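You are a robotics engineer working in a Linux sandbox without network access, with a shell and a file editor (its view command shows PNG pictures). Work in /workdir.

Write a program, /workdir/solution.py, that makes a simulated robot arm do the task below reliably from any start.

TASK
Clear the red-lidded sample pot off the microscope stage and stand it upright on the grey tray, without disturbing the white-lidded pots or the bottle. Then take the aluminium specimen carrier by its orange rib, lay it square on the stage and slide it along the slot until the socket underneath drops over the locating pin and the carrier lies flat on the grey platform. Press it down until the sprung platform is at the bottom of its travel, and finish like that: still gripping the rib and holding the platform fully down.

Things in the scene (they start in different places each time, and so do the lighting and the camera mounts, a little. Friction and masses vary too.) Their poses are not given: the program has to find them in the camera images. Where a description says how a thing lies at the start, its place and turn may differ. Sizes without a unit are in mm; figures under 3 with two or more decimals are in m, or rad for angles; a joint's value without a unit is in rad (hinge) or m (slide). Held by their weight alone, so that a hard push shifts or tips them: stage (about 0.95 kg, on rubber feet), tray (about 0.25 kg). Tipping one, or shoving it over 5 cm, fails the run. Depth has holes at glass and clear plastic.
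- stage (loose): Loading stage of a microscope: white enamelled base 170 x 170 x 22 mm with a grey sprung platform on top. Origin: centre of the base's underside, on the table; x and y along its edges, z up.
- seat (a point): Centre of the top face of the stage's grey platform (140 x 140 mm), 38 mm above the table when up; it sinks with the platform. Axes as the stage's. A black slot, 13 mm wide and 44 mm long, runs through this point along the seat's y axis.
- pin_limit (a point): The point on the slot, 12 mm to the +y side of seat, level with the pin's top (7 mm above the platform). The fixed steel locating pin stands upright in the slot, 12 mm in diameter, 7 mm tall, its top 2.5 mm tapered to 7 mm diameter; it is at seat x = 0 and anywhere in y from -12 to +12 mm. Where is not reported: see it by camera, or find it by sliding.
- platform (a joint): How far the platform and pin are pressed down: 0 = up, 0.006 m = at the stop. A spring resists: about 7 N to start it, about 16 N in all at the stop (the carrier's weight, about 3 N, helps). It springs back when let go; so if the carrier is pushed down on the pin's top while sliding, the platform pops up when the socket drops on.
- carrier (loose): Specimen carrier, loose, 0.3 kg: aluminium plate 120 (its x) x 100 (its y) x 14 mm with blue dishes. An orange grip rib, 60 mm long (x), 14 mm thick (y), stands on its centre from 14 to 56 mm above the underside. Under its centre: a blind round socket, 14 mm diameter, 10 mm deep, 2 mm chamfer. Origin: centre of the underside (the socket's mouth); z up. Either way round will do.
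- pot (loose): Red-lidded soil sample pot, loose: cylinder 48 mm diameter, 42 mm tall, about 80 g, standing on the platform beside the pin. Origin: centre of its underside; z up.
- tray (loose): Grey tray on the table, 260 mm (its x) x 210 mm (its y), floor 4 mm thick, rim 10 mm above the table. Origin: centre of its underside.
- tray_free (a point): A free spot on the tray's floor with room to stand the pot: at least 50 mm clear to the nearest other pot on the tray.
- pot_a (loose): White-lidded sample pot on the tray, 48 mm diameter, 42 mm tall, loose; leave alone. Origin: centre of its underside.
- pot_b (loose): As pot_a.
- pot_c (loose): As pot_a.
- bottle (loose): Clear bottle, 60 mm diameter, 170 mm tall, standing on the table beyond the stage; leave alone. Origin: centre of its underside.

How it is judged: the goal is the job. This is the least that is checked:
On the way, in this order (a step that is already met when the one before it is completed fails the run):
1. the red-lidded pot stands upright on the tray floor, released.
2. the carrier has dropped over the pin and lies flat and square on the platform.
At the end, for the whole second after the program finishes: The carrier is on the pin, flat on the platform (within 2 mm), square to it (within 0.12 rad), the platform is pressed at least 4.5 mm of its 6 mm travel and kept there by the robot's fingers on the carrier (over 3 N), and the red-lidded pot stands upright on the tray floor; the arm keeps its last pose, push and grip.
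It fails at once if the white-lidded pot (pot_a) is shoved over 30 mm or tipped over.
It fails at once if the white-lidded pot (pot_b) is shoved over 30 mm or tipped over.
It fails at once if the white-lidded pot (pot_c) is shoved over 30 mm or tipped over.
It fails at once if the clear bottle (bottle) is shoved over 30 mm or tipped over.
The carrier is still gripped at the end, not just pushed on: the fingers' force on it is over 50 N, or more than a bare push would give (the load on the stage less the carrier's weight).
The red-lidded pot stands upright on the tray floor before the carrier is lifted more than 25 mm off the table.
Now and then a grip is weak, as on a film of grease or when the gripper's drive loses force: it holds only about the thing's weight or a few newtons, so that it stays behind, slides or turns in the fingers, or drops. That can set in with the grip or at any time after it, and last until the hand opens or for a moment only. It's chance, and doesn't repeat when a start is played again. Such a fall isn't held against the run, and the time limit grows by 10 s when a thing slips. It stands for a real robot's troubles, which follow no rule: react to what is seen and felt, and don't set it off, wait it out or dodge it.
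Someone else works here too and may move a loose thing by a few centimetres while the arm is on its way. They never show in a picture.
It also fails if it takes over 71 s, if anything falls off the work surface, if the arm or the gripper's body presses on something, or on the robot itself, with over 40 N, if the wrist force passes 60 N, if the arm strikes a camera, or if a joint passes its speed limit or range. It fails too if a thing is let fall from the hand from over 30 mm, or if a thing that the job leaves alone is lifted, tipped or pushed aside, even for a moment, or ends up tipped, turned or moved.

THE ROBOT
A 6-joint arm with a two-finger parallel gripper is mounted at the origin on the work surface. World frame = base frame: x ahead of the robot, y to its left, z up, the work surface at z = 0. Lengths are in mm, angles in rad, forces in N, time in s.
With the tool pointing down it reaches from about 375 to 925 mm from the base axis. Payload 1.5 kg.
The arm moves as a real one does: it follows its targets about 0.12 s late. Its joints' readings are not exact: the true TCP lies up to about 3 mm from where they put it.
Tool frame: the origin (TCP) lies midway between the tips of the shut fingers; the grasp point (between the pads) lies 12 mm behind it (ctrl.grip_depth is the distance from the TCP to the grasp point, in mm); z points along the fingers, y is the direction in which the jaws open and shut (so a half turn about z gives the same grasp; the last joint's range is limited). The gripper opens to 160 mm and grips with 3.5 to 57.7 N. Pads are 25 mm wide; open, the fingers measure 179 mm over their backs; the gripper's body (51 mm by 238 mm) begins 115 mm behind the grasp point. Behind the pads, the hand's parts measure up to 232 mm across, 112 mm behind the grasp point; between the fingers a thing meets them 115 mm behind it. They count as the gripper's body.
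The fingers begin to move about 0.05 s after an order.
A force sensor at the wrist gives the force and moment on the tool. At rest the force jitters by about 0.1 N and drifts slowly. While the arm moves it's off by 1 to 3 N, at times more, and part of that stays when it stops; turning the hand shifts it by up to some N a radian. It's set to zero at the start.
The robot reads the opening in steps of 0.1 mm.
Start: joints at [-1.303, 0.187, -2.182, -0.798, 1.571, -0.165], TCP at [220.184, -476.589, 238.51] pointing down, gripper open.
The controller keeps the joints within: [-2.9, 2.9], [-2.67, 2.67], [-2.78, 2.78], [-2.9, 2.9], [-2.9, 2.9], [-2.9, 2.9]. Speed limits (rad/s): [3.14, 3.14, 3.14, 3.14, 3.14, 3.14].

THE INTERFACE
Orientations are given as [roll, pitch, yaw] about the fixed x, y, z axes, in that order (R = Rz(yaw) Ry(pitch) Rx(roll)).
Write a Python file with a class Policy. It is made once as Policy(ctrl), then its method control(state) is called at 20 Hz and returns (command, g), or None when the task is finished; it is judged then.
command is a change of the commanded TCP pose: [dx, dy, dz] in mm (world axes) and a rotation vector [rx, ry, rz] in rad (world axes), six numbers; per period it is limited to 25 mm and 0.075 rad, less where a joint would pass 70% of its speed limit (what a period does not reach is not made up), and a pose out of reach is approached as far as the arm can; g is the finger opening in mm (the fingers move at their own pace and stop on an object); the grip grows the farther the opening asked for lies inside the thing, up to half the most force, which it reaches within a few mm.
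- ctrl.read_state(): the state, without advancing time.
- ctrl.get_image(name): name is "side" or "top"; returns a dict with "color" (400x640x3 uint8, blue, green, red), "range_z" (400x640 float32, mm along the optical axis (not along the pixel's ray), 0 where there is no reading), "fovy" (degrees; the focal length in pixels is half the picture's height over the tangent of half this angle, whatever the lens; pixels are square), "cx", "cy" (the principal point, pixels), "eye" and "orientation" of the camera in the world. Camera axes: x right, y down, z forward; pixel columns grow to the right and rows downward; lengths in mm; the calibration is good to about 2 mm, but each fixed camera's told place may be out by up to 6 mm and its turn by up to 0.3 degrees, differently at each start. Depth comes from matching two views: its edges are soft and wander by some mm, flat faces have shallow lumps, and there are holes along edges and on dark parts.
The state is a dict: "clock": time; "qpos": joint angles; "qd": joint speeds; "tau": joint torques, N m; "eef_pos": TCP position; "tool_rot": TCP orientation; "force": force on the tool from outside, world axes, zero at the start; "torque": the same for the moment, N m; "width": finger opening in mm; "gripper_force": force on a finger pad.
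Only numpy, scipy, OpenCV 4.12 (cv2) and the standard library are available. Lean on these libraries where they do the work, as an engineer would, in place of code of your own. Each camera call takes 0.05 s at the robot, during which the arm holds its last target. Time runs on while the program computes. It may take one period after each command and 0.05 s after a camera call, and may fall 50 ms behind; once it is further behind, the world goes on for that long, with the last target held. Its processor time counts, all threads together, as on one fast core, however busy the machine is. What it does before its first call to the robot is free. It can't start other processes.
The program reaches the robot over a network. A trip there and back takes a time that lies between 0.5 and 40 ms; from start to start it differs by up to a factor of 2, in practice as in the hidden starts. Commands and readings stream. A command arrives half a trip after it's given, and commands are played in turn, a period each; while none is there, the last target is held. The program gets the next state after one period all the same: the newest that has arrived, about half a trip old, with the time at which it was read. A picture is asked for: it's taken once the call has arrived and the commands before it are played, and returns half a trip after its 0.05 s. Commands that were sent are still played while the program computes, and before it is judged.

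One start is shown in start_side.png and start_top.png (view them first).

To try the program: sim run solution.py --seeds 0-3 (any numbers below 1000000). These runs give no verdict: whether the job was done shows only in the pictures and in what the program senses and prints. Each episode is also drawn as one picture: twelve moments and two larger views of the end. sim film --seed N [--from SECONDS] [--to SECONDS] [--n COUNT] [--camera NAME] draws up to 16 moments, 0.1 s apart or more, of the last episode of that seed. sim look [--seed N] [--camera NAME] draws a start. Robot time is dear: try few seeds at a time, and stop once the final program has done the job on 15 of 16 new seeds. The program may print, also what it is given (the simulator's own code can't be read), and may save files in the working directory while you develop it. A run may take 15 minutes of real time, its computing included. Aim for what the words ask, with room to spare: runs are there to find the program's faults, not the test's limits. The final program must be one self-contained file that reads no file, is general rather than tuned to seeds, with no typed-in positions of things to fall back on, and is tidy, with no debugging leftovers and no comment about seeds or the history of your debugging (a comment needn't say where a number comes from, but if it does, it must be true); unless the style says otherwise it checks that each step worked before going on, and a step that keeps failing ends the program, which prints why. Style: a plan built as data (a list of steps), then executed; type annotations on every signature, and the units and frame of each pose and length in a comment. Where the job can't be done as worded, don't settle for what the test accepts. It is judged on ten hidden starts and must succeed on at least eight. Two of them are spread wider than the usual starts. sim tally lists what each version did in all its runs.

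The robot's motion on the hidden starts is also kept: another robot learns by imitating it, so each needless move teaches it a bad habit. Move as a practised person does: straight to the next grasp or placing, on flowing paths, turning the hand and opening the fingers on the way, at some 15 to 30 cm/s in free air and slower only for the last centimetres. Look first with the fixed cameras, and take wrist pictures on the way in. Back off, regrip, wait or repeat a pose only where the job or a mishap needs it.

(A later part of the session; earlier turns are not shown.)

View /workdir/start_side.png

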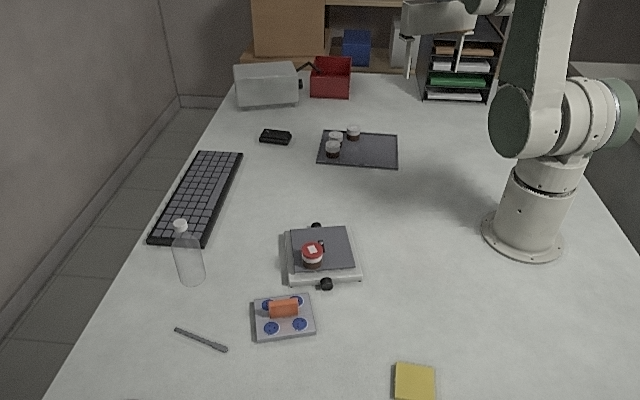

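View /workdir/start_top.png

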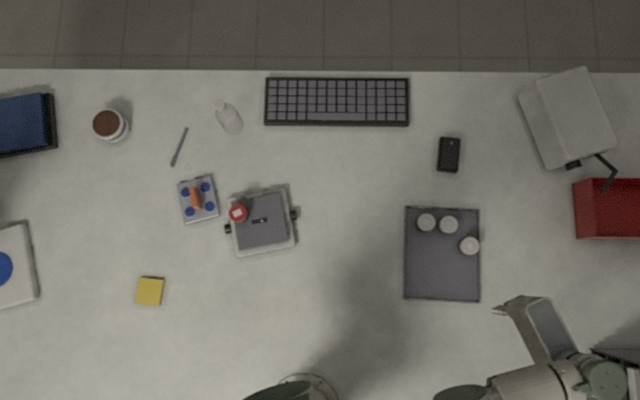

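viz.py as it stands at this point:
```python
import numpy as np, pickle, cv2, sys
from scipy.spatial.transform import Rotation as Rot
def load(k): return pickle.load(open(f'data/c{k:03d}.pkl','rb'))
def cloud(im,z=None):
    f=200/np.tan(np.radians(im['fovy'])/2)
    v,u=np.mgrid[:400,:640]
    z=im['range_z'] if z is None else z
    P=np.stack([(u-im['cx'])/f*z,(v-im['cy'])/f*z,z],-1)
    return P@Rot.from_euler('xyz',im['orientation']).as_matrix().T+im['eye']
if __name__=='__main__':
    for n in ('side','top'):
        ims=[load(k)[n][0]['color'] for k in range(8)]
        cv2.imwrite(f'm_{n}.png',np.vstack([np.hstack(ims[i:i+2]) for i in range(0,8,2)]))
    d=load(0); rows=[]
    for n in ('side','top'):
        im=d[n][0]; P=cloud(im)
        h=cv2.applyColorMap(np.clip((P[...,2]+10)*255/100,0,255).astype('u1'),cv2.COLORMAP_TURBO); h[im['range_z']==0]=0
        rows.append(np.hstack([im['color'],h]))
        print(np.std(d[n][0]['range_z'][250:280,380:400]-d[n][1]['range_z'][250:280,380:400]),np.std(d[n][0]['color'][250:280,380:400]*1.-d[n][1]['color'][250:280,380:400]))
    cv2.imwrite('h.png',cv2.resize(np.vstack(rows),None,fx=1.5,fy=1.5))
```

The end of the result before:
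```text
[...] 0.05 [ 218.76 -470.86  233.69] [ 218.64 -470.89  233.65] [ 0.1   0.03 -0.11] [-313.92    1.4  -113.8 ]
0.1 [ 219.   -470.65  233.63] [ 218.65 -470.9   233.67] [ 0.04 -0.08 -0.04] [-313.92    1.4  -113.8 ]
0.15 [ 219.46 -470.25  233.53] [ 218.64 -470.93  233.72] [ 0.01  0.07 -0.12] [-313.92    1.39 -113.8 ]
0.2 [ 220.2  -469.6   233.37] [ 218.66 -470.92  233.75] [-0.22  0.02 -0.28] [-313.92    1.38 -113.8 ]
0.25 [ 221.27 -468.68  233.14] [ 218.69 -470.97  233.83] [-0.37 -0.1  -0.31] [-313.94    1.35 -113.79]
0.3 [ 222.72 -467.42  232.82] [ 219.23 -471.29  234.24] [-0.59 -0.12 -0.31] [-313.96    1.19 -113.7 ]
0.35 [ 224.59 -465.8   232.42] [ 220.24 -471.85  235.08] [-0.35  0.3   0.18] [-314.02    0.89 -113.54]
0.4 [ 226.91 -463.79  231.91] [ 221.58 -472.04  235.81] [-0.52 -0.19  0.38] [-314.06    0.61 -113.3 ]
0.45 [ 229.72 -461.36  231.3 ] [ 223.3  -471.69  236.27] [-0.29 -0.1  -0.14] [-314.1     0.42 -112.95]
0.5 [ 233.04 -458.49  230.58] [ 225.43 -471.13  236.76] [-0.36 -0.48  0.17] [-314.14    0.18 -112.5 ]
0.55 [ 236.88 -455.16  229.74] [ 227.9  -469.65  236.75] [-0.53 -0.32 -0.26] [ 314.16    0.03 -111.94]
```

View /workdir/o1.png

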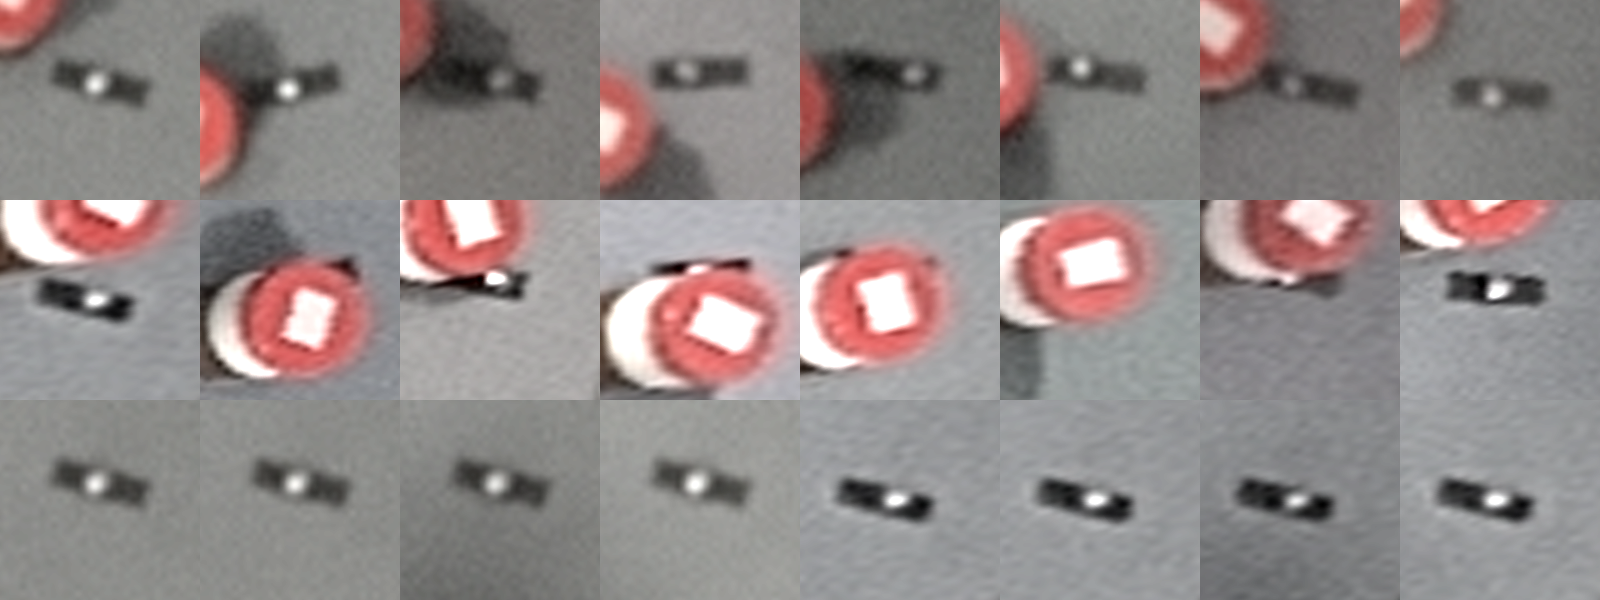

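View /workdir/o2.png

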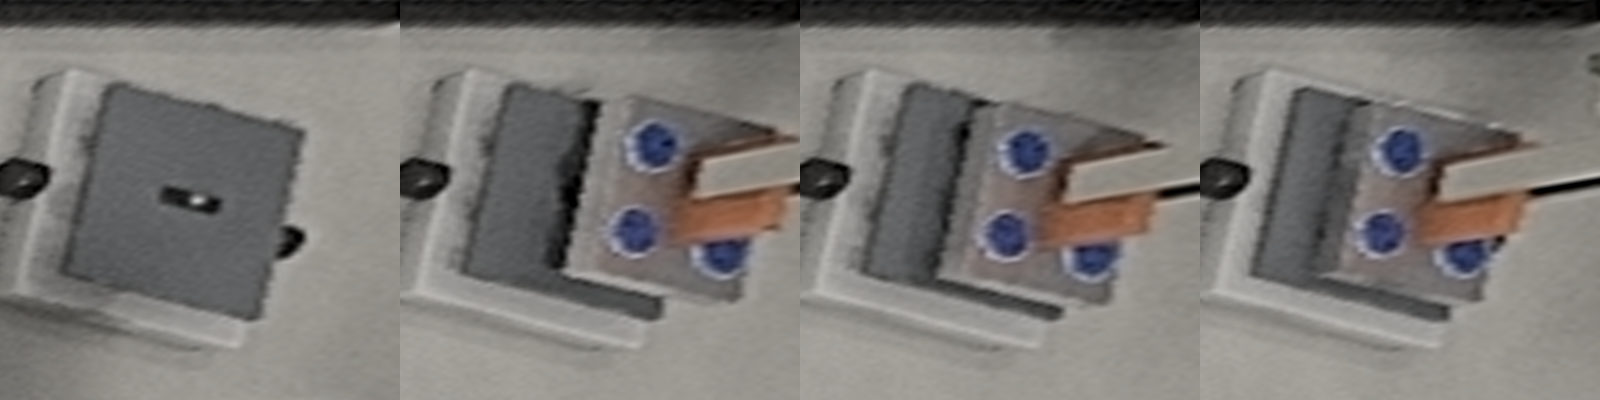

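```bash
cd /workdir; cat > part1.py <<'E'
"""Clear the pot off the microscope stage, seat the carrier on the pin and hold it down.

Units: lengths in mm, angles in rad, forces in N, times in s. Poses are in the world
(robot base) frame unless a comment says otherwise. Points in a horizontal plane are
complex numbers, x + iy.
"""
from __future__ import annotations

from dataclasses import dataclass
from typing import Any, Callable, Iterator

import cv2
import numpy as np
from scipy import interpolate, ndimage, optimize, special
from scipy.spatial.transform import Rotation

cv2.setNumThreads(1)

Array = np.ndarray
Command = tuple[Array, float]  # change of pose (mm, rad; world axes), opening (mm)
Motion = Iterator[Command]

# The things: sizes in mm; heights are above the table unless said otherwise.
POT_RADIUS = 24.0
POT_HEIGHT = 42.0
TRAY_HALF = 130.0 + 105.0j  # half sizes along the tray's x and y
TRAY_FLOOR = 4.0
PLATFORM_HALF = 70.0 + 70.0j  # half sizes along the seat's x and y
SLOT_HALF = 6.5 + 22.0j  # likewise
SEAT_HEIGHT = 38.0
PIN_TOP = 45.0
PIN_RANGE = 12.0  # either way from the seat, along its y
PLATFORM_TRAVEL = 6.0
SPRING_LOADS = (7.0, 16.0)  # N on the platform at the start and the end of its travel
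RIB_THICKNESS = 14.0
PLATE_TOP = 14.0  # above the carrier's underside
DISH = np.array([29.0, 30.0, 15.0])  # a dish's centre, carrier frame; mirrored in x and y
DISH_RADIUS = 14.0
BOTTLE_HEIGHT = 170.0
REACH = (375.0, 925.0)  # from the base axis, tool pointing down


class StepFailed(Exception):
    """A step of the plan did not have the effect it should have."""


@dataclass(frozen=True)
class Pose:
    pos: Array  # mm
    rot: Rotation

    @property
    def xy(self) -> complex:
        return flat(self.pos)

    @property
    def yaw(self) -> float:
        return float(np.angle(flat(self.rot.apply([1.0, 0.0, 0.0]))))

    def to_world(self, local: Array) -> Array:
        return self.pos + self.rot.apply(local)

    def to_local(self, world: Array) -> Array:
        return (world - self.pos) @ self.rot.as_matrix()


def flat(points: Array) -> Any:
    """The x and y of 3D points, as complex numbers."""
    return points[..., 0] + 1j * points[..., 1]


def raised(xy: Any, z: float) -> Array:
    """3D points at height z (mm) over the plane points xy (mm)."""
    return np.stack(np.broadcast_arrays(np.real(xy), np.imag(xy), z), axis=-1).astype(float)


def level_pose(xy: complex, z: float, yaw: float) -> Pose:
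    return Pose(raised(xy, z), Rotation.from_rotvec([0.0, 0.0, yaw]))


def nearest_half_turn(yaw: float, wanted: float) -> float:
    """The one of yaw + k * pi that lies nearest to wanted."""
    return yaw + np.pi * round((wanted - yaw) / np.pi)


# ---------------------------------------------------------------------------- cameras


class Camera:
    """A fixed camera, its told height and tilt corrected so that the table lies at z = 0."""

    def __init__(self, image: dict[str, Any]) -> None:
        depth = image["range_z"]
        self.focal = depth.shape[0] / 2 / np.tan(np.radians(image["fovy"]) / 2)  # pixels
        self.centre = np.array([image["cx"], image["cy"]])  # pixels
        self.eye = np.array(image["eye"], float)  # mm, world
        self.rot = Rotation.from_euler("xyz", image["orientation"])
        rows, cols = np.indices(depth.shape)
        rays = np.dstack([(cols - self.centre[0]) / self.focal, (rows - self.centre[1]) / self.focal,
                          np.ones(depth.shape)]).astype(np.float32)
        sparse = np.s_[::4, ::4]
        points = self.eye + self.rot.apply((rays[sparse] * depth[sparse][..., None]).reshape(-1, 3))
        self.level(points, image["color"][sparse][..., 1].ravel())
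        self.rays = cv2.transform(rays, self.rot.as_matrix())  # world axes, per mm of depth

    def level(self, points: Array, brightness: Array) -> None:
        table = (np.abs(points[:, 2]) < 20) & (np.abs(flat(points)) < REACH[1])
        table &= brightness > 0.8 * np.median(brightness[table])
        design = np.c_[points[table, :2] - self.eye[:2], np.ones(table.sum())]
        heights = points[table, 2]
        keep = np.ones(len(heights), bool)
        for _ in range(4):
            plane = np.linalg.lstsq(design[keep], heights[keep], rcond=None)[0]
            error = heights - design @ plane
            keep = np.abs(error) < 2.5 * error[keep].std()
        self.rot = Rotation.from_rotvec([-plane[1], plane[0], 0.0]) * self.rot
        self.eye[2] -= plane[2]

    def project(self, points: Array) -> Array:
        """Pixels (column, row) of world points."""
        local = (points - self.eye) @ self.rot.as_matrix()
        return local[..., :2] / local[..., 2:] * self.focal + self.centre

    def on_plane(self, pixels: Array, z: float) -> Array:
        """Where the rays of pixels (column, row) meet the horizontal plane at height z."""
        rays = self.rot.apply(np.c_[(pixels - self.centre) / self.focal, np.ones(len(pixels))])
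        return flat(self.eye + rays * (z - self.eye[2]) / rays[:, 2:])


@dataclass(frozen=True)
class Blob:
    """A patch of one colour."""

    pixels: Array  # (column, row)
    points: Array  # mm, world; only of the pixels that have a depth
    centre: Array  # mm, world; the points' median

    def outline(self, camera: Camera, z: float) -> tuple[complex, float]:
        """Centre (mm) and radius (mm) of the patch, taken for a level disc at height z."""
        corners = (self.pixels[:, None] + 0.35 * np.array([[1, 0], [-1, 0], [0, 1], [0, -1]])).reshape(-1, 2)
        xy = camera.on_plane(corners, z)
        moments = cv2.moments(cv2.convexHull(np.c_[xy.real, xy.imag].astype(np.float32)))
        return complex(moments["m10"], moments["m01"]) / moments["m00"], np.sqrt(moments["m00"] / np.pi)


class View:
    """One picture, with the world position of each pixel."""

    def __init__(self, camera: Camera, image: dict[str, Any]) -> None:
        self.camera = camera
        self.colour = image["color"]
        self.grey = cv2.cvtColor(self.colour, cv2.COLOR_BGR2GRAY).astype(np.float32)
        self.hsv = cv2.cvtColor(self.colour, cv2.COLOR_BGR2HSV)
        depth = image["range_z"]
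        depth = np.where(depth > 0, depth, cv2.medianBlur(depth, 3))
        self.valid = depth > 0
        self.points = camera.rays * depth[..., None] + camera.eye.astype(np.float32)  # mm, world
        self.height = np.ascontiguousarray(self.points[..., 2])  # mm

    def hue_mask(self, low: int, high: int, saturation: int) -> Array:
        return cv2.inRange(self.hsv, (low, saturation, 40), (high, 255, 255)) > 0

    def blobs(self, mask: Array, sizes: tuple[int, int]) -> list[Blob]:
        """The patches of a mask that are of a size (pixels) in this range and within reach."""
        _, labels, stats, _ = cv2.connectedComponentsWithStats(mask.astype(np.uint8))
        found = []
        for label in np.flatnonzero((stats[:, 4] >= sizes[0]) & (stats[:, 4] <= sizes[1])):
            left, top, width, height, _ = stats[label]
            rows, cols = np.nonzero(labels[top:top + height, left:left + width] == label)
            rows, cols = rows + top, cols + left
            points = self.points[rows, cols][self.valid[rows, cols]].astype(float)
            if len(points) < sizes[0] / 2:
                continue
            centre = np.median(points, axis=0)
            if REACH[0] - 80 < abs(flat(centre)) < REACH[1] and -10 < centre[2] < 250:
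                found.append(Blob(np.c_[cols, rows], points, centre))
        return found


# ------------------------------------------------------------------- matching outlines


@dataclass(frozen=True)
class Outline:
    """Edge points of a thing (mm, its own frame) and the direction in which it gets brighter there."""

    points: Array
    normals: Array

    @staticmethod
    def of_dark_boxes(*halves: complex) -> Outline:
        points, normals = [], []
        for half in halves:
            for normal, out, along in ((1, half.real, half.imag), (1j, half.imag, half.real)):
                side = normal * (out + 1j * np.linspace(-along, along, int(along / 2) + 2)[1:-1])
                points += [side, -side]
                normals += [np.full(len(side), normal), np.full(len(side), -normal)]
        return Outline(np.concatenate(points), np.concatenate(normals))


class EdgeMap:
    """A view's edges, redrawn as seen from straight above on the plane at height z.

    The map reaches `half` mm each way from `centre`, in cells of `cell` mm. What stands
    higher than `ceiling` mm is left out.
    """

    def __init__(self, view: View, centre: complex, z: float, half: float, cell: float, ceiling: float) -> None:
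        self.z, self.cell = z, cell
        self.corner = centre - half * (1 + 1j)
        steps = np.arange(0.0, 2 * half, cell)
        self.grid = self.corner + steps[None, :] + 1j * steps[:, None]
        pixels = view.camera.project(raised(self.grid, z)).astype(np.float32)
        grey = cv2.remap(view.grey, pixels, None, cv2.INTER_LINEAR, borderMode=cv2.BORDER_REPLICATE)
        height = cv2.remap(cv2.medianBlur(view.height, 3), pixels, None, cv2.INTER_NEAREST, borderValue=np.inf)
        self.seen = cv2.dilate(height, np.ones((3, 3))) < ceiling
        shade = cv2.GaussianBlur(np.log(grey + 10), (0, 0), 1.0)
        slope = (cv2.Sobel(shade, -1, 1, 0) + 1j * cv2.Sobel(shade, -1, 0, 1)) / 8
        self.edges = (self.seen * slope / np.hypot(np.abs(slope), 0.06)).astype(np.complex64)

    def learn(self, pose: Pose, radius: float) -> Outline:
        """The clear edges within radius (mm) of a thing at this pose."""
        clear = (np.abs(self.edges) > 0.6) & (np.abs(self.grid - pose.xy) < radius)
        back = np.exp(-1j * pose.yaw)
        return Outline((self.grid[clear] - pose.xy) * back, self.edges[clear] * back)

    def score(self, outline: Outline, xy: complex, yaw: float) -> float:
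        """How well the outline fits there, from -1 to 1."""
        turn = np.exp(1j * yaw)
        cells = (xy + outline.points * turn - self.corner) / self.cell
        edges = ndimage.map_coordinates(self.edges, [cells.imag, cells.real], order=1)
        return float(np.mean((edges * np.conj(outline.normals * turn)).real))

    def match(self, outline: Outline, yaws: Array) -> tuple[Pose, float]:
        """The outline's best pose in the map, tried at these yaws and then refined, and its score."""
        reach = int(np.abs(outline.points).max() / self.cell) + 1
        channels = self.edges.view(np.float32).reshape(*self.edges.shape, 2)
        tried = []
        for yaw in yaws:
            turn = np.exp(1j * yaw)
            cells = np.round(outline.points * turn / self.cell) + reach * (1 + 1j)
            template = np.zeros((2 * reach + 1,) * 2, np.complex64)
            np.add.at(template, (cells.imag.astype(int), cells.real.astype(int)), outline.normals * turn)
            scores = cv2.matchTemplate(channels, template.view(np.float32).reshape(*template.shape, 2), cv2.TM_CCORR)
            _, peak, _, (col, row) = cv2.minMaxLoc(scores)
            xy = self.grid[row + reach, col + reach]
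            tried.append((peak, xy.real, xy.imag, 100 * yaw))
        start = np.array(max(tried)[1:])  # mm, mm, hundredths of a rad
        best = optimize.minimize(
            lambda p: -self.score(outline, complex(p[0], p[1]), p[2] / 100), start, method="Nelder-Mead",
            options={"initial_simplex": start + 2 * np.eye(4, 3), "xatol": 0.15, "fatol": 1.0})
        return level_pose(complex(*best.x[:2]), self.z, best.x[2] / 100), -best.fun


# --------------------------------------------------------------------- finding things


@dataclass(frozen=True)
class Pot:
    xy: complex  # mm, world; the centre of the lid
    base: float  # mm, height of the underside if it is upright
    upright: bool
    whole: bool  # the whole lid is in sight


def find_pot(view: View) -> Pot | None:
    """The red-lidded pot."""
    red = view.hue_mask(0, 4, 95) | view.hue_mask(170, 180, 95)
    lids = [blob for blob in view.blobs(red, (15, 700)) if blob.centre[2] > 12]
    lids = [blob for blob in lids if blob.outline(view.camera, blob.centre[2])[1] < 1.4 * POT_RADIUS]
    if not lids:
        return None
    lid = max(lids, key=lambda blob: len(blob.pixels))
    low, base = np.percentile(lid.points[:, 2], [25, 75]) - POT_HEIGHT
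    upright = base > -5 and base - low < 9
    support = min((0.0, TRAY_FLOOR, SEAT_HEIGHT), key=lambda z: abs(z - base))
    if abs(support - base) < 5:
        base = support
    xy, radius = lid.outline(view.camera, base + POT_HEIGHT - 3)
    return Pot(xy, base, upright, radius > 0.88 * POT_RADIUS)


def find_bottle(view: View) -> complex | None:
    """Where the bottle stands (mm), found by its cap: the rest of it gives no depth."""
    holes = cv2.dilate(cv2.erode((~view.valid).astype(np.uint8), np.ones((7, 7))), np.ones((15, 15)))
    caps = view.blobs((np.abs(view.height - BOTTLE_HEIGHT) < 15) & (holes > 0), (12, 300))
    return flat(max(caps, key=lambda blob: len(blob.pixels)).centre) if caps else None


def find_tray(view: View, last: Pose | None = None) -> Pose | None:
    """The tray, anywhere in front of the robot or near its last pose."""
    if last is None:
        edges = EdgeMap(view, complex(np.mean(REACH)), TRAY_FLOOR, 750, 7.0, 16)
        yaws = np.arange(0, np.pi, 0.1)
    else:
        edges = EdgeMap(view, last.xy, TRAY_FLOOR, 240, 4.0, 16)
        yaws = last.yaw + np.linspace(-0.3, 0.3, 7)
    pose, score = edges.match(Outline.of_dark_boxes(TRAY_HALF), yaws)
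    DBG['tray']=score
    return pose if score > 0.3 else None


def tray_room(tray: Pose, xy: Any) -> Any:
    """The gap (mm) between the tray's edge and a pot standing at xy."""
    local = (xy - tray.xy) * np.exp(-1j * tray.yaw)
    return np.minimum(TRAY_HALF.real - np.abs(local.real), TRAY_HALF.imag - np.abs(local.imag)) - POT_RADIUS


def free_spot(view: View, tray: Pose, wish: complex) -> complex | None:
    """A spot on the tray (mm) with room to spare for the pot and the fingers, near to wish."""
    standing = flat(view.points[np.abs(view.height - POT_HEIGHT) < 10])
    standing = standing[tray_room(tray, standing) > -POT_RADIUS]
    steps = np.arange(-TRAY_HALF.real, TRAY_HALF.real, 8.0)
    spots = np.append(tray.xy + (steps[:, None] + 1j * steps).ravel() * np.exp(1j * tray.yaw), wish)
    spots = spots[(tray_room(tray, spots) > 0) & (np.abs(spots) > REACH[0] + 25)]
    to_pots = np.abs(spots[:, None] - standing[::2]).min(axis=1, initial=np.inf)
    room = np.minimum(tray_room(tray, spots), to_pots - 50)
    if room.max(initial=0.0) < 8:
        return None
    roomy = spots[room >= min(room.max() - 4, 35)]
    return complex(roomy[np.argmin(np.abs(roomy - wish))])


def find_dishes(view: View) -> list[Blob]:
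    return view.blobs(view.hue_mask(100, 130, 85), (12, 350))


def near_dishes(view: View, carrier: Pose, dishes: list[Blob]) -> tuple[Array, list[Blob]] | None:
    """The two dishes on the camera's side of the rib, if they are in full sight.

    Returns their centres (mm, carrier frame) and their patches.
    """
    side = np.sign(carrier.to_local(view.camera.eye)[1])
    model = DISH * np.array([[-1, side, 1], [1, side, 1]])
    pair = []
    for expected in carrier.to_world(model):
        near = [blob for blob in dishes if abs(flat(blob.centre - expected)) < 25]
        if not near:
            return None
        pair.append(max(near, key=lambda blob: len(blob.pixels)))
    radii = [blob.outline(view.camera, blob.centre[2])[1] for blob in pair]
    DBG['radii']=radii
    return (model, pair) if min(radii) > 0.88 * max(DISH_RADIUS, *radii) else None


def find_carrier(view: View) -> tuple[Pose, bool] | None:
    """The carrier where it lies, and whether its dishes gave the pose precisely."""
    dishes = find_dishes(view)
    for rib in sorted(view.blobs(view.hue_mask(5, 16, 90), (30, 1500)), key=lambda blob: -len(blob.pixels)):
        around = [blob for blob in dishes if abs(flat(blob.centre - rib.centre)) < 65]
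        if len(around) < 2:
            continue
        base = float(np.median(np.concatenate([blob.points[:, 2] for blob in around]))) - DISH[2]
        base = 0.0 if base < 4 else base
        upper = flat(rib.points[rib.points[:, 2] > np.median(rib.points[:, 2])])
        yaw = np.angle(np.mean((upper - upper.mean()) ** 2)) / 2
        rough = level_pose(upper.mean(), base, yaw)
        DBG['rough']=rough
        seen = near_dishes(view, rough, around)
        if seen is None:
            return rough, False
        model, pair = seen
        first, second = (blob.outline(view.camera, base + DISH[2])[0] for blob in pair)
        yaw = float(np.angle(second - first))
        return level_pose((first + second) / 2 - 1j * model[0, 1] * np.exp(1j * yaw), base, yaw), True
    return None


def find_held_carrier(view: View, expected: Pose) -> Pose | None:
    """The carrier in the hand. Between flat pads it can only slide, and turn about its own y axis."""
    seen = near_dishes(view, expected, find_dishes(view))
    if seen is None:
        return None
    model, pair = seen
    rise = np.mean([blob.centre[2] for blob in pair]) - expected.to_world(model)[:, 2].mean()
    DBG['rise']=rise
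    rise = rise if abs(rise) > 3.5 else 0.0  # less than this is the depth's own error
    heights = [blob.centre[2] for blob in pair]
    pixels = view.camera.project(np.array([raised(blob.outline(view.camera, z)[0], z)
                                           for blob, z in zip(pair, heights)]))

    def moved(x: float, y: float, pitch: float) -> Pose:
        return Pose(expected.pos + [x, y, rise], expected.rot * Rotation.from_rotvec([0.0, pitch, 0.0]))

    def error(change: Array) -> Array:
        return (view.camera.project(moved(*np.append(change, 0.0)[:3]).to_world(model)) - pixels).ravel()

    change = optimize.least_squares(error, np.zeros(3), method="lm").x
    DBG['change']=change
    if abs(change[2]) < 0.035:
        change = np.append(optimize.least_squares(error, change[:2], method="lm").x, 0.0)
    return moved(*change)


@dataclass(frozen=True)
class Stage:
    seat: Pose  # as the side camera sees it
    pin: float  # mm along the seat's y axis
    looks: Outline  # the stage's edges in the side camera, seat frame

    @property
    def pin_xy(self) -> complex:
        return flat(self.seat.to_world(np.array([0.0, self.pin, 0.0])))


def fit_slot(view: View, seat: Pose) -> tuple[complex, float] | None:
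    """The slot's centre (mm, world) and the pin's place along it (mm): a bright dot on a dark bar."""
    col, row = np.round(view.camera.project(seat.pos)).astype(int)
    pixels = np.mgrid[col - 20:col + 21, row - 20:row + 21].reshape(2, -1).T
    back = np.exp(-1j * seat.yaw)
    floor, top = ((view.camera.on_plane(pixels, z) - seat.xy) * back for z in (SEAT_HEIGHT, PIN_TOP))
    near = (np.abs(floor.real) < 20) & (np.abs(floor.imag) < 40)
    floor, top, grey = floor[near], top[near], view.grey[pixels[near, 1], pixels[near, 0]]

    def band(offset: Array, half: float) -> Array:
        return special.ndtr((half - np.abs(offset)) / 2.5)

    def shade(x: float, y: float, pin: float) -> tuple[Array, Array]:
        slot = band(floor.real - x, SLOT_HALF.real) * band(floor.imag - y, SLOT_HALF.imag)
        dot = np.exp(-0.5 * (np.abs(top - complex(x, y + pin)) / 3.2) ** 2)
        parts = np.c_[np.ones(len(grey)), -slot, dot]
        weights = np.linalg.lstsq(parts, grey, rcond=None)[0]
        return parts @ weights - grey, weights

    starts = [(0.0, y, pin) for y in (-4.0, 0.0, 4.0) for pin in np.linspace(-PIN_RANGE, PIN_RANGE, 7)]
    start = min(starts, key=lambda p: np.sum(shade(*p)[0] ** 2))
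    x, y, pin = optimize.least_squares(lambda p: shade(*p)[0], start, method="lm", xtol=1e-3).x
    error, (ground, dark, bright) = shade(x, y, pin)
    DBG['slot']=np.round([x,y,pin,ground,dark,bright,error.std()],1)
    if dark < 0.25 * ground or bright < 0.25 * dark or abs(complex(x, y)) > 10 or abs(pin) > PIN_RANGE + 4:
        return None
    return seat.xy + complex(x, y) / back, float(pin)


def find_stage(top: View, side: View, near: complex) -> Stage | None:
    """The cleared stage, within about 130 mm of near, and its pin."""
    model = Outline.of_dark_boxes(PLATFORM_HALF)
    rough, score = EdgeMap(top, near, SEAT_HEIGHT, 240, 4.0, PIN_TOP + 10).match(model, np.arange(0, np.pi / 2, 0.1))
    DBG['stage']=score,rough
    for quarter in (0.0, np.pi / 2):
        seat = level_pose(rough.xy, SEAT_HEIGHT, nearest_half_turn(rough.yaw + quarter, 0.0))
        from_top = fit_slot(top, seat)
        DBG['slot_top']=DBG['slot']
        from_side = from_top and fit_slot(side, level_pose(from_top[0], SEAT_HEIGHT, seat.yaw))
        if from_side:
            seat = level_pose(from_side[0], SEAT_HEIGHT, seat.yaw)
            pin = float(np.clip((from_top[1] + from_side[1]) / 2, -PIN_RANGE, PIN_RANGE))
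            return Stage(seat, pin, stage_edges(side, seat).learn(seat, 125))
    return None


def stage_edges(side: View, seat: Pose) -> EdgeMap:
    return EdgeMap(side, seat.xy, SEAT_HEIGHT, 190, 3.0, PIN_TOP + 5)


def track_stage(side: View, stage: Stage) -> Stage | None:
    """The stage where it is now, by what of it shows past the carrier and the hand."""
    seat, score = stage_edges(side, stage.seat).match(stage.looks, stage.seat.yaw + np.linspace(-0.3, 0.3, 9))
    DBG['track']=score,seat.xy-stage.seat.xy,seat.yaw-stage.seat.yaw
    if score < 0.15:
        return None
    return Stage(seat, stage.pin, stage.looks) if abs(seat.xy - stage.seat.xy) > 2.5 else stage
DBG={}
E
cat > t1.py <<'E'
import time,pickle
from part1 import *
from viz import load
np.set_printoptions(suppress=True,linewidth=170,precision=2)
def T(f,*a):
    t=time.process_time(); r=f(*a); tt[f.__name__]=round((time.process_time()-t)*1000); return r
tt={}
c=lambda z: None if z is None else np.round(z,1)
for k in range(8):
    d=load(k); print(k); V={}
    for n in('top','side'):
        cam=T(Camera,d[n][0]); v=V[n]=T(View,cam,d[n][0])
        p=T(find_pot,v); ca=T(find_carrier,v); b=T(find_bottle,v)
        tr=T(find_tray,v) if n=='top' else T(find_tray,v,tr)
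        print(' ',n,'pot',c(p.xy),p.base,p.upright,p.whole,'car',ca[0].pos,round(ca[0].yaw,3),ca[1],'rough',c(DBG['rough'].xy-ca[0].xy),round(DBG['rough'].yaw-ca[0].yaw,2),np.array(DBG['radii']),'bot',c(b),'tray',c(tr.xy),round(tr.yaw,2),round(DBG['tray'],2),c(T(free_spot,v,tr,p.xy)))
        if n=='top': print(tt)
    s=T(find_stage,V['top'],V['side'],p.xy); print('  stage',round(DBG['stage'][0],2),DBG['stage'][1].pos,round(DBG['stage'][1].yaw,3),DBG['slot_top'],DBG['slot'],s and s.pin)
print(tt)
log,ims=pickle.load(open('exp1.pkl','rb')); d=load(0)
C={n:Camera(d[n][0]) for n in('top','side')}
print([ims[k]['side']['eye'] for k in ims][:3])
W=lambda k,n:View(C[n],ims[k][n])
for k in ('overtray','released','left','car'):
    s=T(find_stage,W(k,'top'),W(k,'side'),695-60j); print(k,s.seat.pos,s.seat.yaw,s.pin,DBG['slot_top'],DBG['slot'],len(s.looks.points))
for k in ims: print(k,find_pot(W(k,'side')),find_pot(W(k,'top')),find_tray(W(k,'side'),find_tray(View(C['top'],d['top'][0]))) and DBG['tray'])
for k in ('car','carup','overstage','low','end'):
    T(track_stage,W(k,'side'),s); st=ims[k]['state']; H=Rotation.from_euler('xyz',st['tool_rot'])*Rotation.from_rotvec([np.pi,0,0])
    h=T(find_held_carrier,W(k,'side'),Pose(st['eef_pos']-[0,0,29.1],H)); print(k,DBG['track'],DBG['rise'],DBG['change'],h.xy-s.pin_xy)
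print(tt)
E
OMP_NUM_THREADS=1 python3 t1.py
```

```text
0
  top pot (697.1-61.5j) 38.0 True True car [458.2 218.9   0. ] 0.14 False rough 0j 0.0 [10.2  11.33] bot (761.9+245.5j) tray (382.6-403.8j) 0.08 0.79 (353.6-368j)
{'Camera': 10, 'View': 4, 'find_pot': 2, 'find_carrier': 2, 'find_bottle': 1, 'find_tray': 78, 'free_spot': 1}
  side pot (693.7-62.3j) 38.0 True True car [452.46 215.66   0.  ] 0.191 True rough (-1.6+4.2j) -0.01 [13.57 12.97] bot (760.4+262.2j) tray (379.8-421.5j) 0.08 0.68 (334.8-387.2j)
  stage 0.66 [ 662.7  -104.25   38.  ] 1.336 [ -0.1   2.3   1.1  83.   41.  107.3   9. ] [ -2.4  -4.9   4.  100.4  70.5 125.3  28.6] 2.558951826212699
1
  top pot (575.7+179.1j) 38.0 False True car [505.77 405.93   0.  ] 0.128 False rough 0j 0.0 [11.82 12.66] bot (798.4+237.7j) tray (493.9-370.3j) 3.05 0.88 (468.1-325.6j)
{'Camera': 7, 'View': 2, 'find_pot': 1, 'find_carrier': 2, 'find_bottle': 1, 'find_tray': 77, 'free_spot': 1, 'find_stage': 33}
  side pot (578.8+177j) 38.0 True True car [510.08 399.89   0.  ] 0.135 True rough (-1.1+5.1j) 0.01 [14.38 14.3 ] bot (808.1+250.3j) tray (498.1-369j) 3.07 0.7 (471.2-325j)
  stage 0.67 [598.25 134.78  38.  ] 0.225 [  8.9 -30.7  29.6  78.3 -15.2 -63.7  15.7] [  8.9 -30.7  29.6  78.3 -15.2 -63.7  15.7] None
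2
  top pot (647.7+133.3j) 38.0 True True car [472.88 227.     0.  ] -0.37 False rough 0j 0.0 [10.92 11.56] bot (716.2+235j) tray (612.8-291.9j) 0.09 0.85 (574.7-249.2j)
{'Camera': 3, 'View': 2, 'find_pot': 1, 'find_carrier': 2, 'find_bottle': 1, 'find_tray': 80, 'free_spot': 1, 'find_stage': 53}
  side pot (650.3+137.2j) 38.0 True True car [474.6  232.18   0.  ] -0.344 True rough (0.6+5.3j) 0.01 [13.34 13.04] bot (719.7+256.6j) tray (613-283.4j) 0.12 0.74 (581.8-240.8j)
  stage 0.64 [624.31  56.84  38.  ] 1.368 [ -0.3 -13.3  29.   66.4 -10.9 -57.3  11.9] [ -0.3 -13.3  29.   66.4 -10.9 -57.3  11.9] None
3
  top pot (576-7.5j) 38.0 True True car [407.4  320.18   0.  ] -0.104 False rough 0j 0.0 [10.85 10.79] bot (784.1+209.8j) tray (572.6-375.4j) -0.05 0.8 (524.8-327.1j)
{'Camera': 3, 'View': 2, 'find_pot': 1, 'find_carrier': 2, 'find_bottle': 1, 'find_tray': 79, 'free_spot': 1, 'find_stage': 33}
  side pot (576.8-3.5j) 38.0 True True car [407.79 322.74   0.  ] -0.162 True rough (1.5+5.1j) -0.04 [14.25 13.73] bot (787.7+233.1j) tray (570.3-368.1j) -0.02 0.53 (545.1-321.7j)
  stage 0.57 [605.02 -53.95  38.  ] 0.033 [ 2.8  2.2  5.5 92.2 50.6 63.2  6. ] [ -0.2  -1.1  13.2 122.8  52.9  72.6  32.1] 9.321802230487043
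4
  top pot (639.4+68j) 38.0 False True car [574.   299.36   0.  ] -0.306 False rough 0j 0.0 [11.55 12.1 ] bot (743.7+225.1j) tray (454.9-230.3j) -0.02 0.88 (429.9-183.7j)
{'Camera': 5, 'View': 2, 'find_pot': 1, 'find_carrier': 2, 'find_bottle': 1, 'find_tray': 79, 'free_spot': 1, 'find_stage': 30}
  side pot (640+69.9j) 38.0 True True car [574.01 297.33   0.  ] -0.254 True rough (-1.9+5.1j) -0.03 [13.57 13.63] bot (746.1+242.9j) tray (456.1-229.5j) -0.03 0.76 (431.3-190.7j)
  stage 0.68 [664.37  17.07  38.  ] 1.466 [ -0.9   9.1 -15.7  64.5  44.9  74.7  10.1] [  5.5  -7.2  32.  116.8  29.4 -62.7  34.1] None
5
  top pot (574+4.6j) 38.0 False True car [425.08 200.49   0.  ] -0.095 False rough 0j 0.0 [12.26 12.32] bot (748.8+182.2j) tray (385.4-320j) 0.12 0.87 (346.2-278.4j)
{'Camera': 5, 'View': 2, 'find_pot': 1, 'find_carrier': 2, 'find_bottle': 1, 'find_tray': 78, 'free_spot': 1, 'find_stage': 42}
  side pot (585.3+10j) 38.0 True True car [431.24 204.02   0.  ] -0.079 True rough (-0.6+6.7j) -0.04 [13.17 13.34] bot (757.6+204j) tray (393.3-318.6j) 0.13 0.68 (369.6-275.3j)
  stage 0.68 [579.3  -46.51  38.  ] 1.43 [ 4.9  3.5  5.8 81.4 39.4 83.1  8.1] [  3.7  36.7 -23.8 108.4  15.7 137.5  29.5] None
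6
  top pot (669.2-40.1j) 38.0 True True car [465.13 323.68   0.  ] 0.216 False rough 0j 0.0 [11.27 11.2 ] bot (777.2+209j) tray (474.4-319j) 0.1 0.86 (444-275.8j)
{'Camera': 4, 'View': 2, 'find_pot': 1, 'find_carrier': 2, 'find_bottle': 1, 'find_tray': 78, 'free_spot': 1, 'find_stage': 39}
  side pot (672.7-43.2j) 38.0 True True car [464.83 323.59   0.  ] 0.256 False rough 0j 0.0 [12.3  12.15] bot (783+223.7j) tray (476.1-322.8j) 0.13 0.71 (460.3-278.4j)
  stage 0.71 [651.8  -84.26  38.  ] 1.352 [-0.1  3.1  4.7 69.5 35.7 39.3  7.7] [  7.6  12.4 -27.4  74.7 -34.3 -18.2  19.5] None
7
  top pot (640.9+132j) 38.0 True True car [407.5  285.85   0.  ] -0.119 False rough 0j 0.0 [9.4  9.79] bot (732.6+223.7j) tray (548.7-250.7j) 3.04 0.85 (515.3-205j)
{'Camera': 3, 'View': 3, 'find_pot': 1, 'find_carrier': 2, 'find_bottle': 1, 'find_tray': 78, 'free_spot': 1, 'find_stage': 38}
  side pot (639.9+132j) 38.0 True True car [411.82 285.02   0.  ] -0.098 True rough (-0.3+5.9j) -0.0 [14.02 13.53] bot (736+240.4j) tray (548.3-249.4j) 3.04 0.68 (522.6-204.7j)
  stage 0.55 [605.2   84.83  38.  ] -0.054 [-3.9  1.3  3.8 76.1 28.5 60.   5.2] [  0.6  -1.2   6.5  96.2  66.  150.   14.6] 5.142248466187976
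{'Camera': 4, 'View': 3, 'find_pot': 2, 'find_carrier': 2, 'find_bottle': 1, 'find_tray': 11, 'free_spot': 1, 'find_stage': 29}
[array([473.29, 851.82, 739.09]), array([473.29, 851.82, 739.09]), array([473.29, 851.82, 739.09])]
overtray [ 659.54 -106.53   38.  ] -0.2388150441414174 3.0636969886503547 [ -0.5   1.7   1.8  87.4  45.2 108.9   5.9] [ -2.4  -4.7   4.3  99.3  66.3 125.   10.9] 1361
released [ 659.46 -106.54   38.  ] -0.2398782045167262 3.1836992369358903 [ -0.4   1.6   2.   88.3  45.7 110.2   5.8] [ -2.5  -4.6   4.4  99.   66.1 123.3  11.1] 1363
left [ 659.46 -106.48   38.  ] -0.24130212939139284 3.0613814298375788 [ -0.4   1.7   1.8  87.6  45.4 109.4   5.7] [ -2.5  -4.6   4.3  99.3  66.  122.   10.9] 1367
car [ 659.42 -106.48   38.  ] -0.2331388909019454 3.008234952129432 [  0.4   1.7   1.8  97.2  48.4 118.6   6. ] [ -2.5  -4.6   4.3  99.4  66.  128.2  11.1] 1441
overpot Pot(xy=(693.826522913889-62.47979065049791j), base=38.0, upright=np.True_, whole=np.True_) None 0.6523435584625992
pot Pot(xy=(682.5724875310491-73.6733484829446j), base=38.0, upright=np.True_, whole=np.False_) None 0.6797356977895858
potup Pot(xy=(682.9946825907697-74.06121542908754j), base=np.float64(82.9820556640625), upright=np.True_, whole=np.False_) None 0.6571831743765825
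overtray Pot(xy=(331.41096120622404-405.57163391639887j), base=np.float64(85.22686767578125), upright=np.True_, whole=np.False_) None 0.6336985907433375
tray Pot(xy=(329.98166402195136-413.92267225296723j), base=4.0, upright=np.True_, whole=np.False_) None 0.62924060995054
released None None 0.6373627213271528
left Pot(xy=(347.1075033597536-412.53306033997904j), base=4.0, upright=np.True_, whole=np.True_) None 0.6842035569605934
overcar None Pot(xy=(350.0225132292415-407.12538415458266j), base=4.0, upright=np.False_, whole=np.True_) None
car Pot(xy=(346.6578160244795-412.3592403760345j), base=4.0, upright=np.True_, whole=np.True_) Pot(xy=(350.2816883583155-407.32020177607586j), base=4.0, upright=np.False_, whole=np.True_) 0.3735061874898942
carup None Pot(xy=(350.1871403254548-407.04195898483283j), base=4.0, upright=np.False_, whole=np.True_) None
overstage Pot(xy=(346.75065093979947-415.0043416998568j), base=4.0, upright=np.False_, whole=np.True_) Pot(xy=(349.37436161971976-407.49041554909917j), base=4.0, upright=np.False_, whole=np.True_) 0.669687236959126
low Pot(xy=(347.1063506112439-414.43232143863565j), base=4.0, upright=np.True_, whole=np.True_) Pot(xy=(349.4732484315438-407.2482134511019j), base=4.0, upright=np.False_, whole=np.True_) 0.6663601301049602
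end Pot(xy=(347.2033647283745-415.29697645805555j), base=4.0, upright=np.True_, whole=np.True_) Pot(xy=(349.82328477646786-407.6819610317521j), base=4.0, upright=np.True_, whole=np.True_) 0.6635943780028013
car (np.float64(0.6824240439388185), np.complex128(-0.011681659934083655-0.036478233807230254j), -0.001526749833934804) 0.13079407144743627 [-1.71 -7.06  0.  ] (-204.90808766221215+310.8191839882538j)
carup (np.float64(0.6440697221148788), np.complex128(-0.022811623947973203-0.019463708983366246j), -0.0005882886559648581) 0.5721553093185889 [-2.18 -7.58  0.02] (-205.92740882802917+310.0034725014957j)
Traceback (most recent call last):
  File "/workdir/t1.py", line 28, in <module>
    h=T(find_held_carrier,W(k,'side'),Pose(st['eef_pos']-[0,0,29.1],H)); print(k,DBG['track'],DBG['rise'],DBG['change'],h.xy-s.pin_xy)
                                                                                                                        ^^^^
AttributeError: 'NoneType' object has no attribute 'xy'
```

```bash
cd /workdir; python3 - <<'E'
s=open('part1.py').read()
s=s.replace('''    return view.blobs(view.hue_mask(100, 130, 85), (12, 350))''','''    blue, _, red = cv2.split(view.colour)
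    return view.blobs(cv2.subtract(blue, red) > 0.26 * view.grey + 2, (12, 350))''')
s=s.replace("min(radii) > 0.88 * max(DISH_RADIUS, *radii)","min(radii) > max(0.8 * DISH_RADIUS, 0.88 * max(radii))")
s=s.replace("base - low < 9","base - low < 15")
open('part1.py','w').write(s)
E
OMP_NUM_THREADS=1 python3 t1.py | grep -v -e stage -e Camera -e Pot| cut -c1-150;OMP_NUM_THREADS=1 python3 t1.py | tail -6
```

```text
0
  top pot (697.1-61.5j) 38.0 True True car [457.79 221.74   0.  ] 0.203 True rough (0.4-2.8j) -0.06 [12.64 12.83] bot (761.9+245.5j) tray (382.6-403.8
  side pot (693.7-62.3j) 38.0 True True car [452.54 215.96   0.  ] 0.205 True rough (-1.7+3.9j) -0.03 [14.35 14.07] bot (760.4+262.2j) tray (379.8-421
1
  top pot (575.7+179.1j) 38.0 False True car [505.66 406.99   0.  ] 0.134 True rough (0.1-1.1j) -0.01 [13.78 14.27] bot (798.4+237.7j) tray (493.9-370
  side pot (578.8+177j) 38.0 True True car [509.78 400.07   0.  ] 0.134 True rough (-0.8+4.9j) 0.01 [14.93 15.04] bot (808.1+250.3j) tray (498.1-369j)
2
  top pot (647.7+133.3j) 38.0 True True car [472.97 231.97   0.  ] -0.336 True rough (-0.1-5j) -0.03 [12.71 12.57] bot (716.2+235j) tray (612.8-291.9j
  side pot (650.3+137.2j) 38.0 True True car [474.53 232.46   0.  ] -0.331 True rough (0.6+5j) -0.0 [14.16 14.17] bot (719.7+256.6j) tray (613-283.4j)
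3
  top pot (576-7.5j) 38.0 True True car [410.01 321.01   0.  ] -0.169 True rough (-2.6-0.8j) 0.06 [12.46 12.63] bot (784.1+209.8j) tray (572.6-375.4j)
  side pot (576.8-3.5j) 38.0 True True car [407.68 322.85   0.  ] -0.162 True rough (1.6+5j) -0.04 [14.58 14.36] bot (787.7+233.1j) tray (570.3-368.1j
4
  top pot (639.4+68j) 38.0 False True car [575.87 301.12   0.  ] -0.268 True rough (-1.9-1.8j) -0.04 [13.41 13.76] bot (743.7+225.1j) tray (454.9-230.
  side pot (640+69.9j) 38.0 True True car [573.44 297.04   0.  ] -0.262 True rough (-1.3+5.4j) -0.02 [14.58 14.72] bot (746.1+242.9j) tray (456.1-229.
5
  top pot (574+4.6j) 38.0 True True car [423.41 203.66   0.  ] -0.091 True rough (1.7-3.2j) -0.0 [14.18 13.56] bot (748.8+182.2j) tray (385.4-320j) 0.
  side pot (585.3+10j) 38.0 True True car [430.38 204.5    0.  ] -0.08 True rough (0.3+6.2j) -0.04 [14.52 14.49] bot (757.6+204j) tray (393.3-318.6j) 
6
  top pot (669.2-40.1j) 38.0 True True car [463.57 326.99   0.  ] 0.236 True rough (1.6-3.3j) -0.02 [13.13 13.46] bot (777.2+209j) tray (474.4-319j) 0
  side pot (672.7-43.2j) 38.0 True True car [465.25 318.62   0.  ] 0.243 True rough (-0.4+5j) 0.01 [14.14 14.2 ] bot (783+223.7j) tray (476.1-322.8j) 
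7
  top pot (640.9+132j) 38.0 True True car [410.29 287.34   0.  ] -0.077 True rough (-2.8-1.5j) -0.04 [11.99 12.81] bot (732.6+223.7j) tray (548.7-250.
  side pot (639.9+132j) 38.0 True True car [411.74 285.19   0.  ] -0.092 True rough (-0.2+5.7j) -0.01 [14.55 14.46] bot (736+240.4j) tray (548.3-249.4
[array([473.29, 851.82, 739.09]), array([473.29, 851.82, 739.09]), array([473.29, 851.82, 739.09])]
overtray [ 659.54 -106.53   38.  ] -0.2388150441414174 3.0636969886503547 [ -0.5   1.7   1.8  87.4  45.2 108.9   5.9] [ -2.4  -4.7   4.3  99.3  66.3 1
released [ 659.46 -106.54   38.  ] -0.2398782045167262 3.1836992369358903 [ -0.4   1.6   2.   88.3  45.7 110.2   5.8] [ -2.5  -4.6   4.4  99.   66.1 1
left [ 659.46 -106.48   38.  ] -0.24130212939139284 3.0613814298375788 [ -0.4   1.7   1.8  87.6  45.4 109.4   5.7] [ -2.5  -4.6   4.3  99.3  66.  122.
car [ 659.42 -106.48   38.  ] -0.2331388909019454 3.008234952129432 [  0.4   1.7   1.8  97.2  48.4 118.6   6. ] [ -2.5  -4.6   4.3  99.4  66.  128.2  
released None None 0.6373627213271528
car (np.float64(0.6824240439388185), np.complex128(-0.011681659934083655-0.036478233807230254j), -0.001526749833934804) 0.024394535314623766 [-2.15 -7
carup (np.float64(0.6440697221148788), np.complex128(-0.022811623947973203-0.019463708983366246j), -0.0005882886559648581) 0.5095942741623389 [-2.53 -
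low (np.float64(0.4132949615951453), np.complex128(-0.0845800964823411-0.034575809788307765j), -0.0006796121851662118) 0.574693482314359 [-2.29 -6.98 
end (np.float64(0.4053458047871687), np.complex128(-0.02379533209307283+3.044115584859327j), -0.0006681499518391698) 1.7860589291014008 [-2.06 -7.15  
car (np.float64(0.6824240439388185), np.complex128(-0.011681659934083655-0.036478233807230254j), -0.001526749833934804) 0.024394535314623766 [-2.15 -7.25  0.  ] (-205.37500391177866+310.6321415239383j)
carup (np.float64(0.6440697221148788), np.complex128(-0.022811623947973203-0.019463708983366246j), -0.0005882886559648581) 0.5095942741623389 [-2.53 -7.77  0.01] (-206.32046031215327+309.80787017512694j)
overstage (np.float64(0.4186558920102993), np.complex128(-0.00022588343915685982+0.0576593209528653j), -8.239305810986419e-05) -0.2663705683683304 [-2.09 -7.2   0.01] (-8.861670741730336-11.708671903873963j)
low (np.float64(0.4132949615951453), np.complex128(-0.0845800964823411-0.034575809788307765j), -0.0006796121851662118) 0.574693482314359 [-2.29 -6.98 -0.01] (-8.91943078208817-12.062292644568572j)
end (np.float64(0.4053458047871687), np.complex128(-0.02379533209307283+3.044115584859327j), -0.0006681499518391698) 1.7860589291014008 [-2.06 -7.15  0.01] (-3.8661516534950806-13.503736997465879j)
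{'Camera': 3, 'View': 3, 'find_pot': 1, 'find_carrier': 2, 'find_bottle': 1, 'find_tray': 10, 'free_spot': 1, 'find_stage': 32, 'track_stage': 15, 'find_held_carrier': 2}
```

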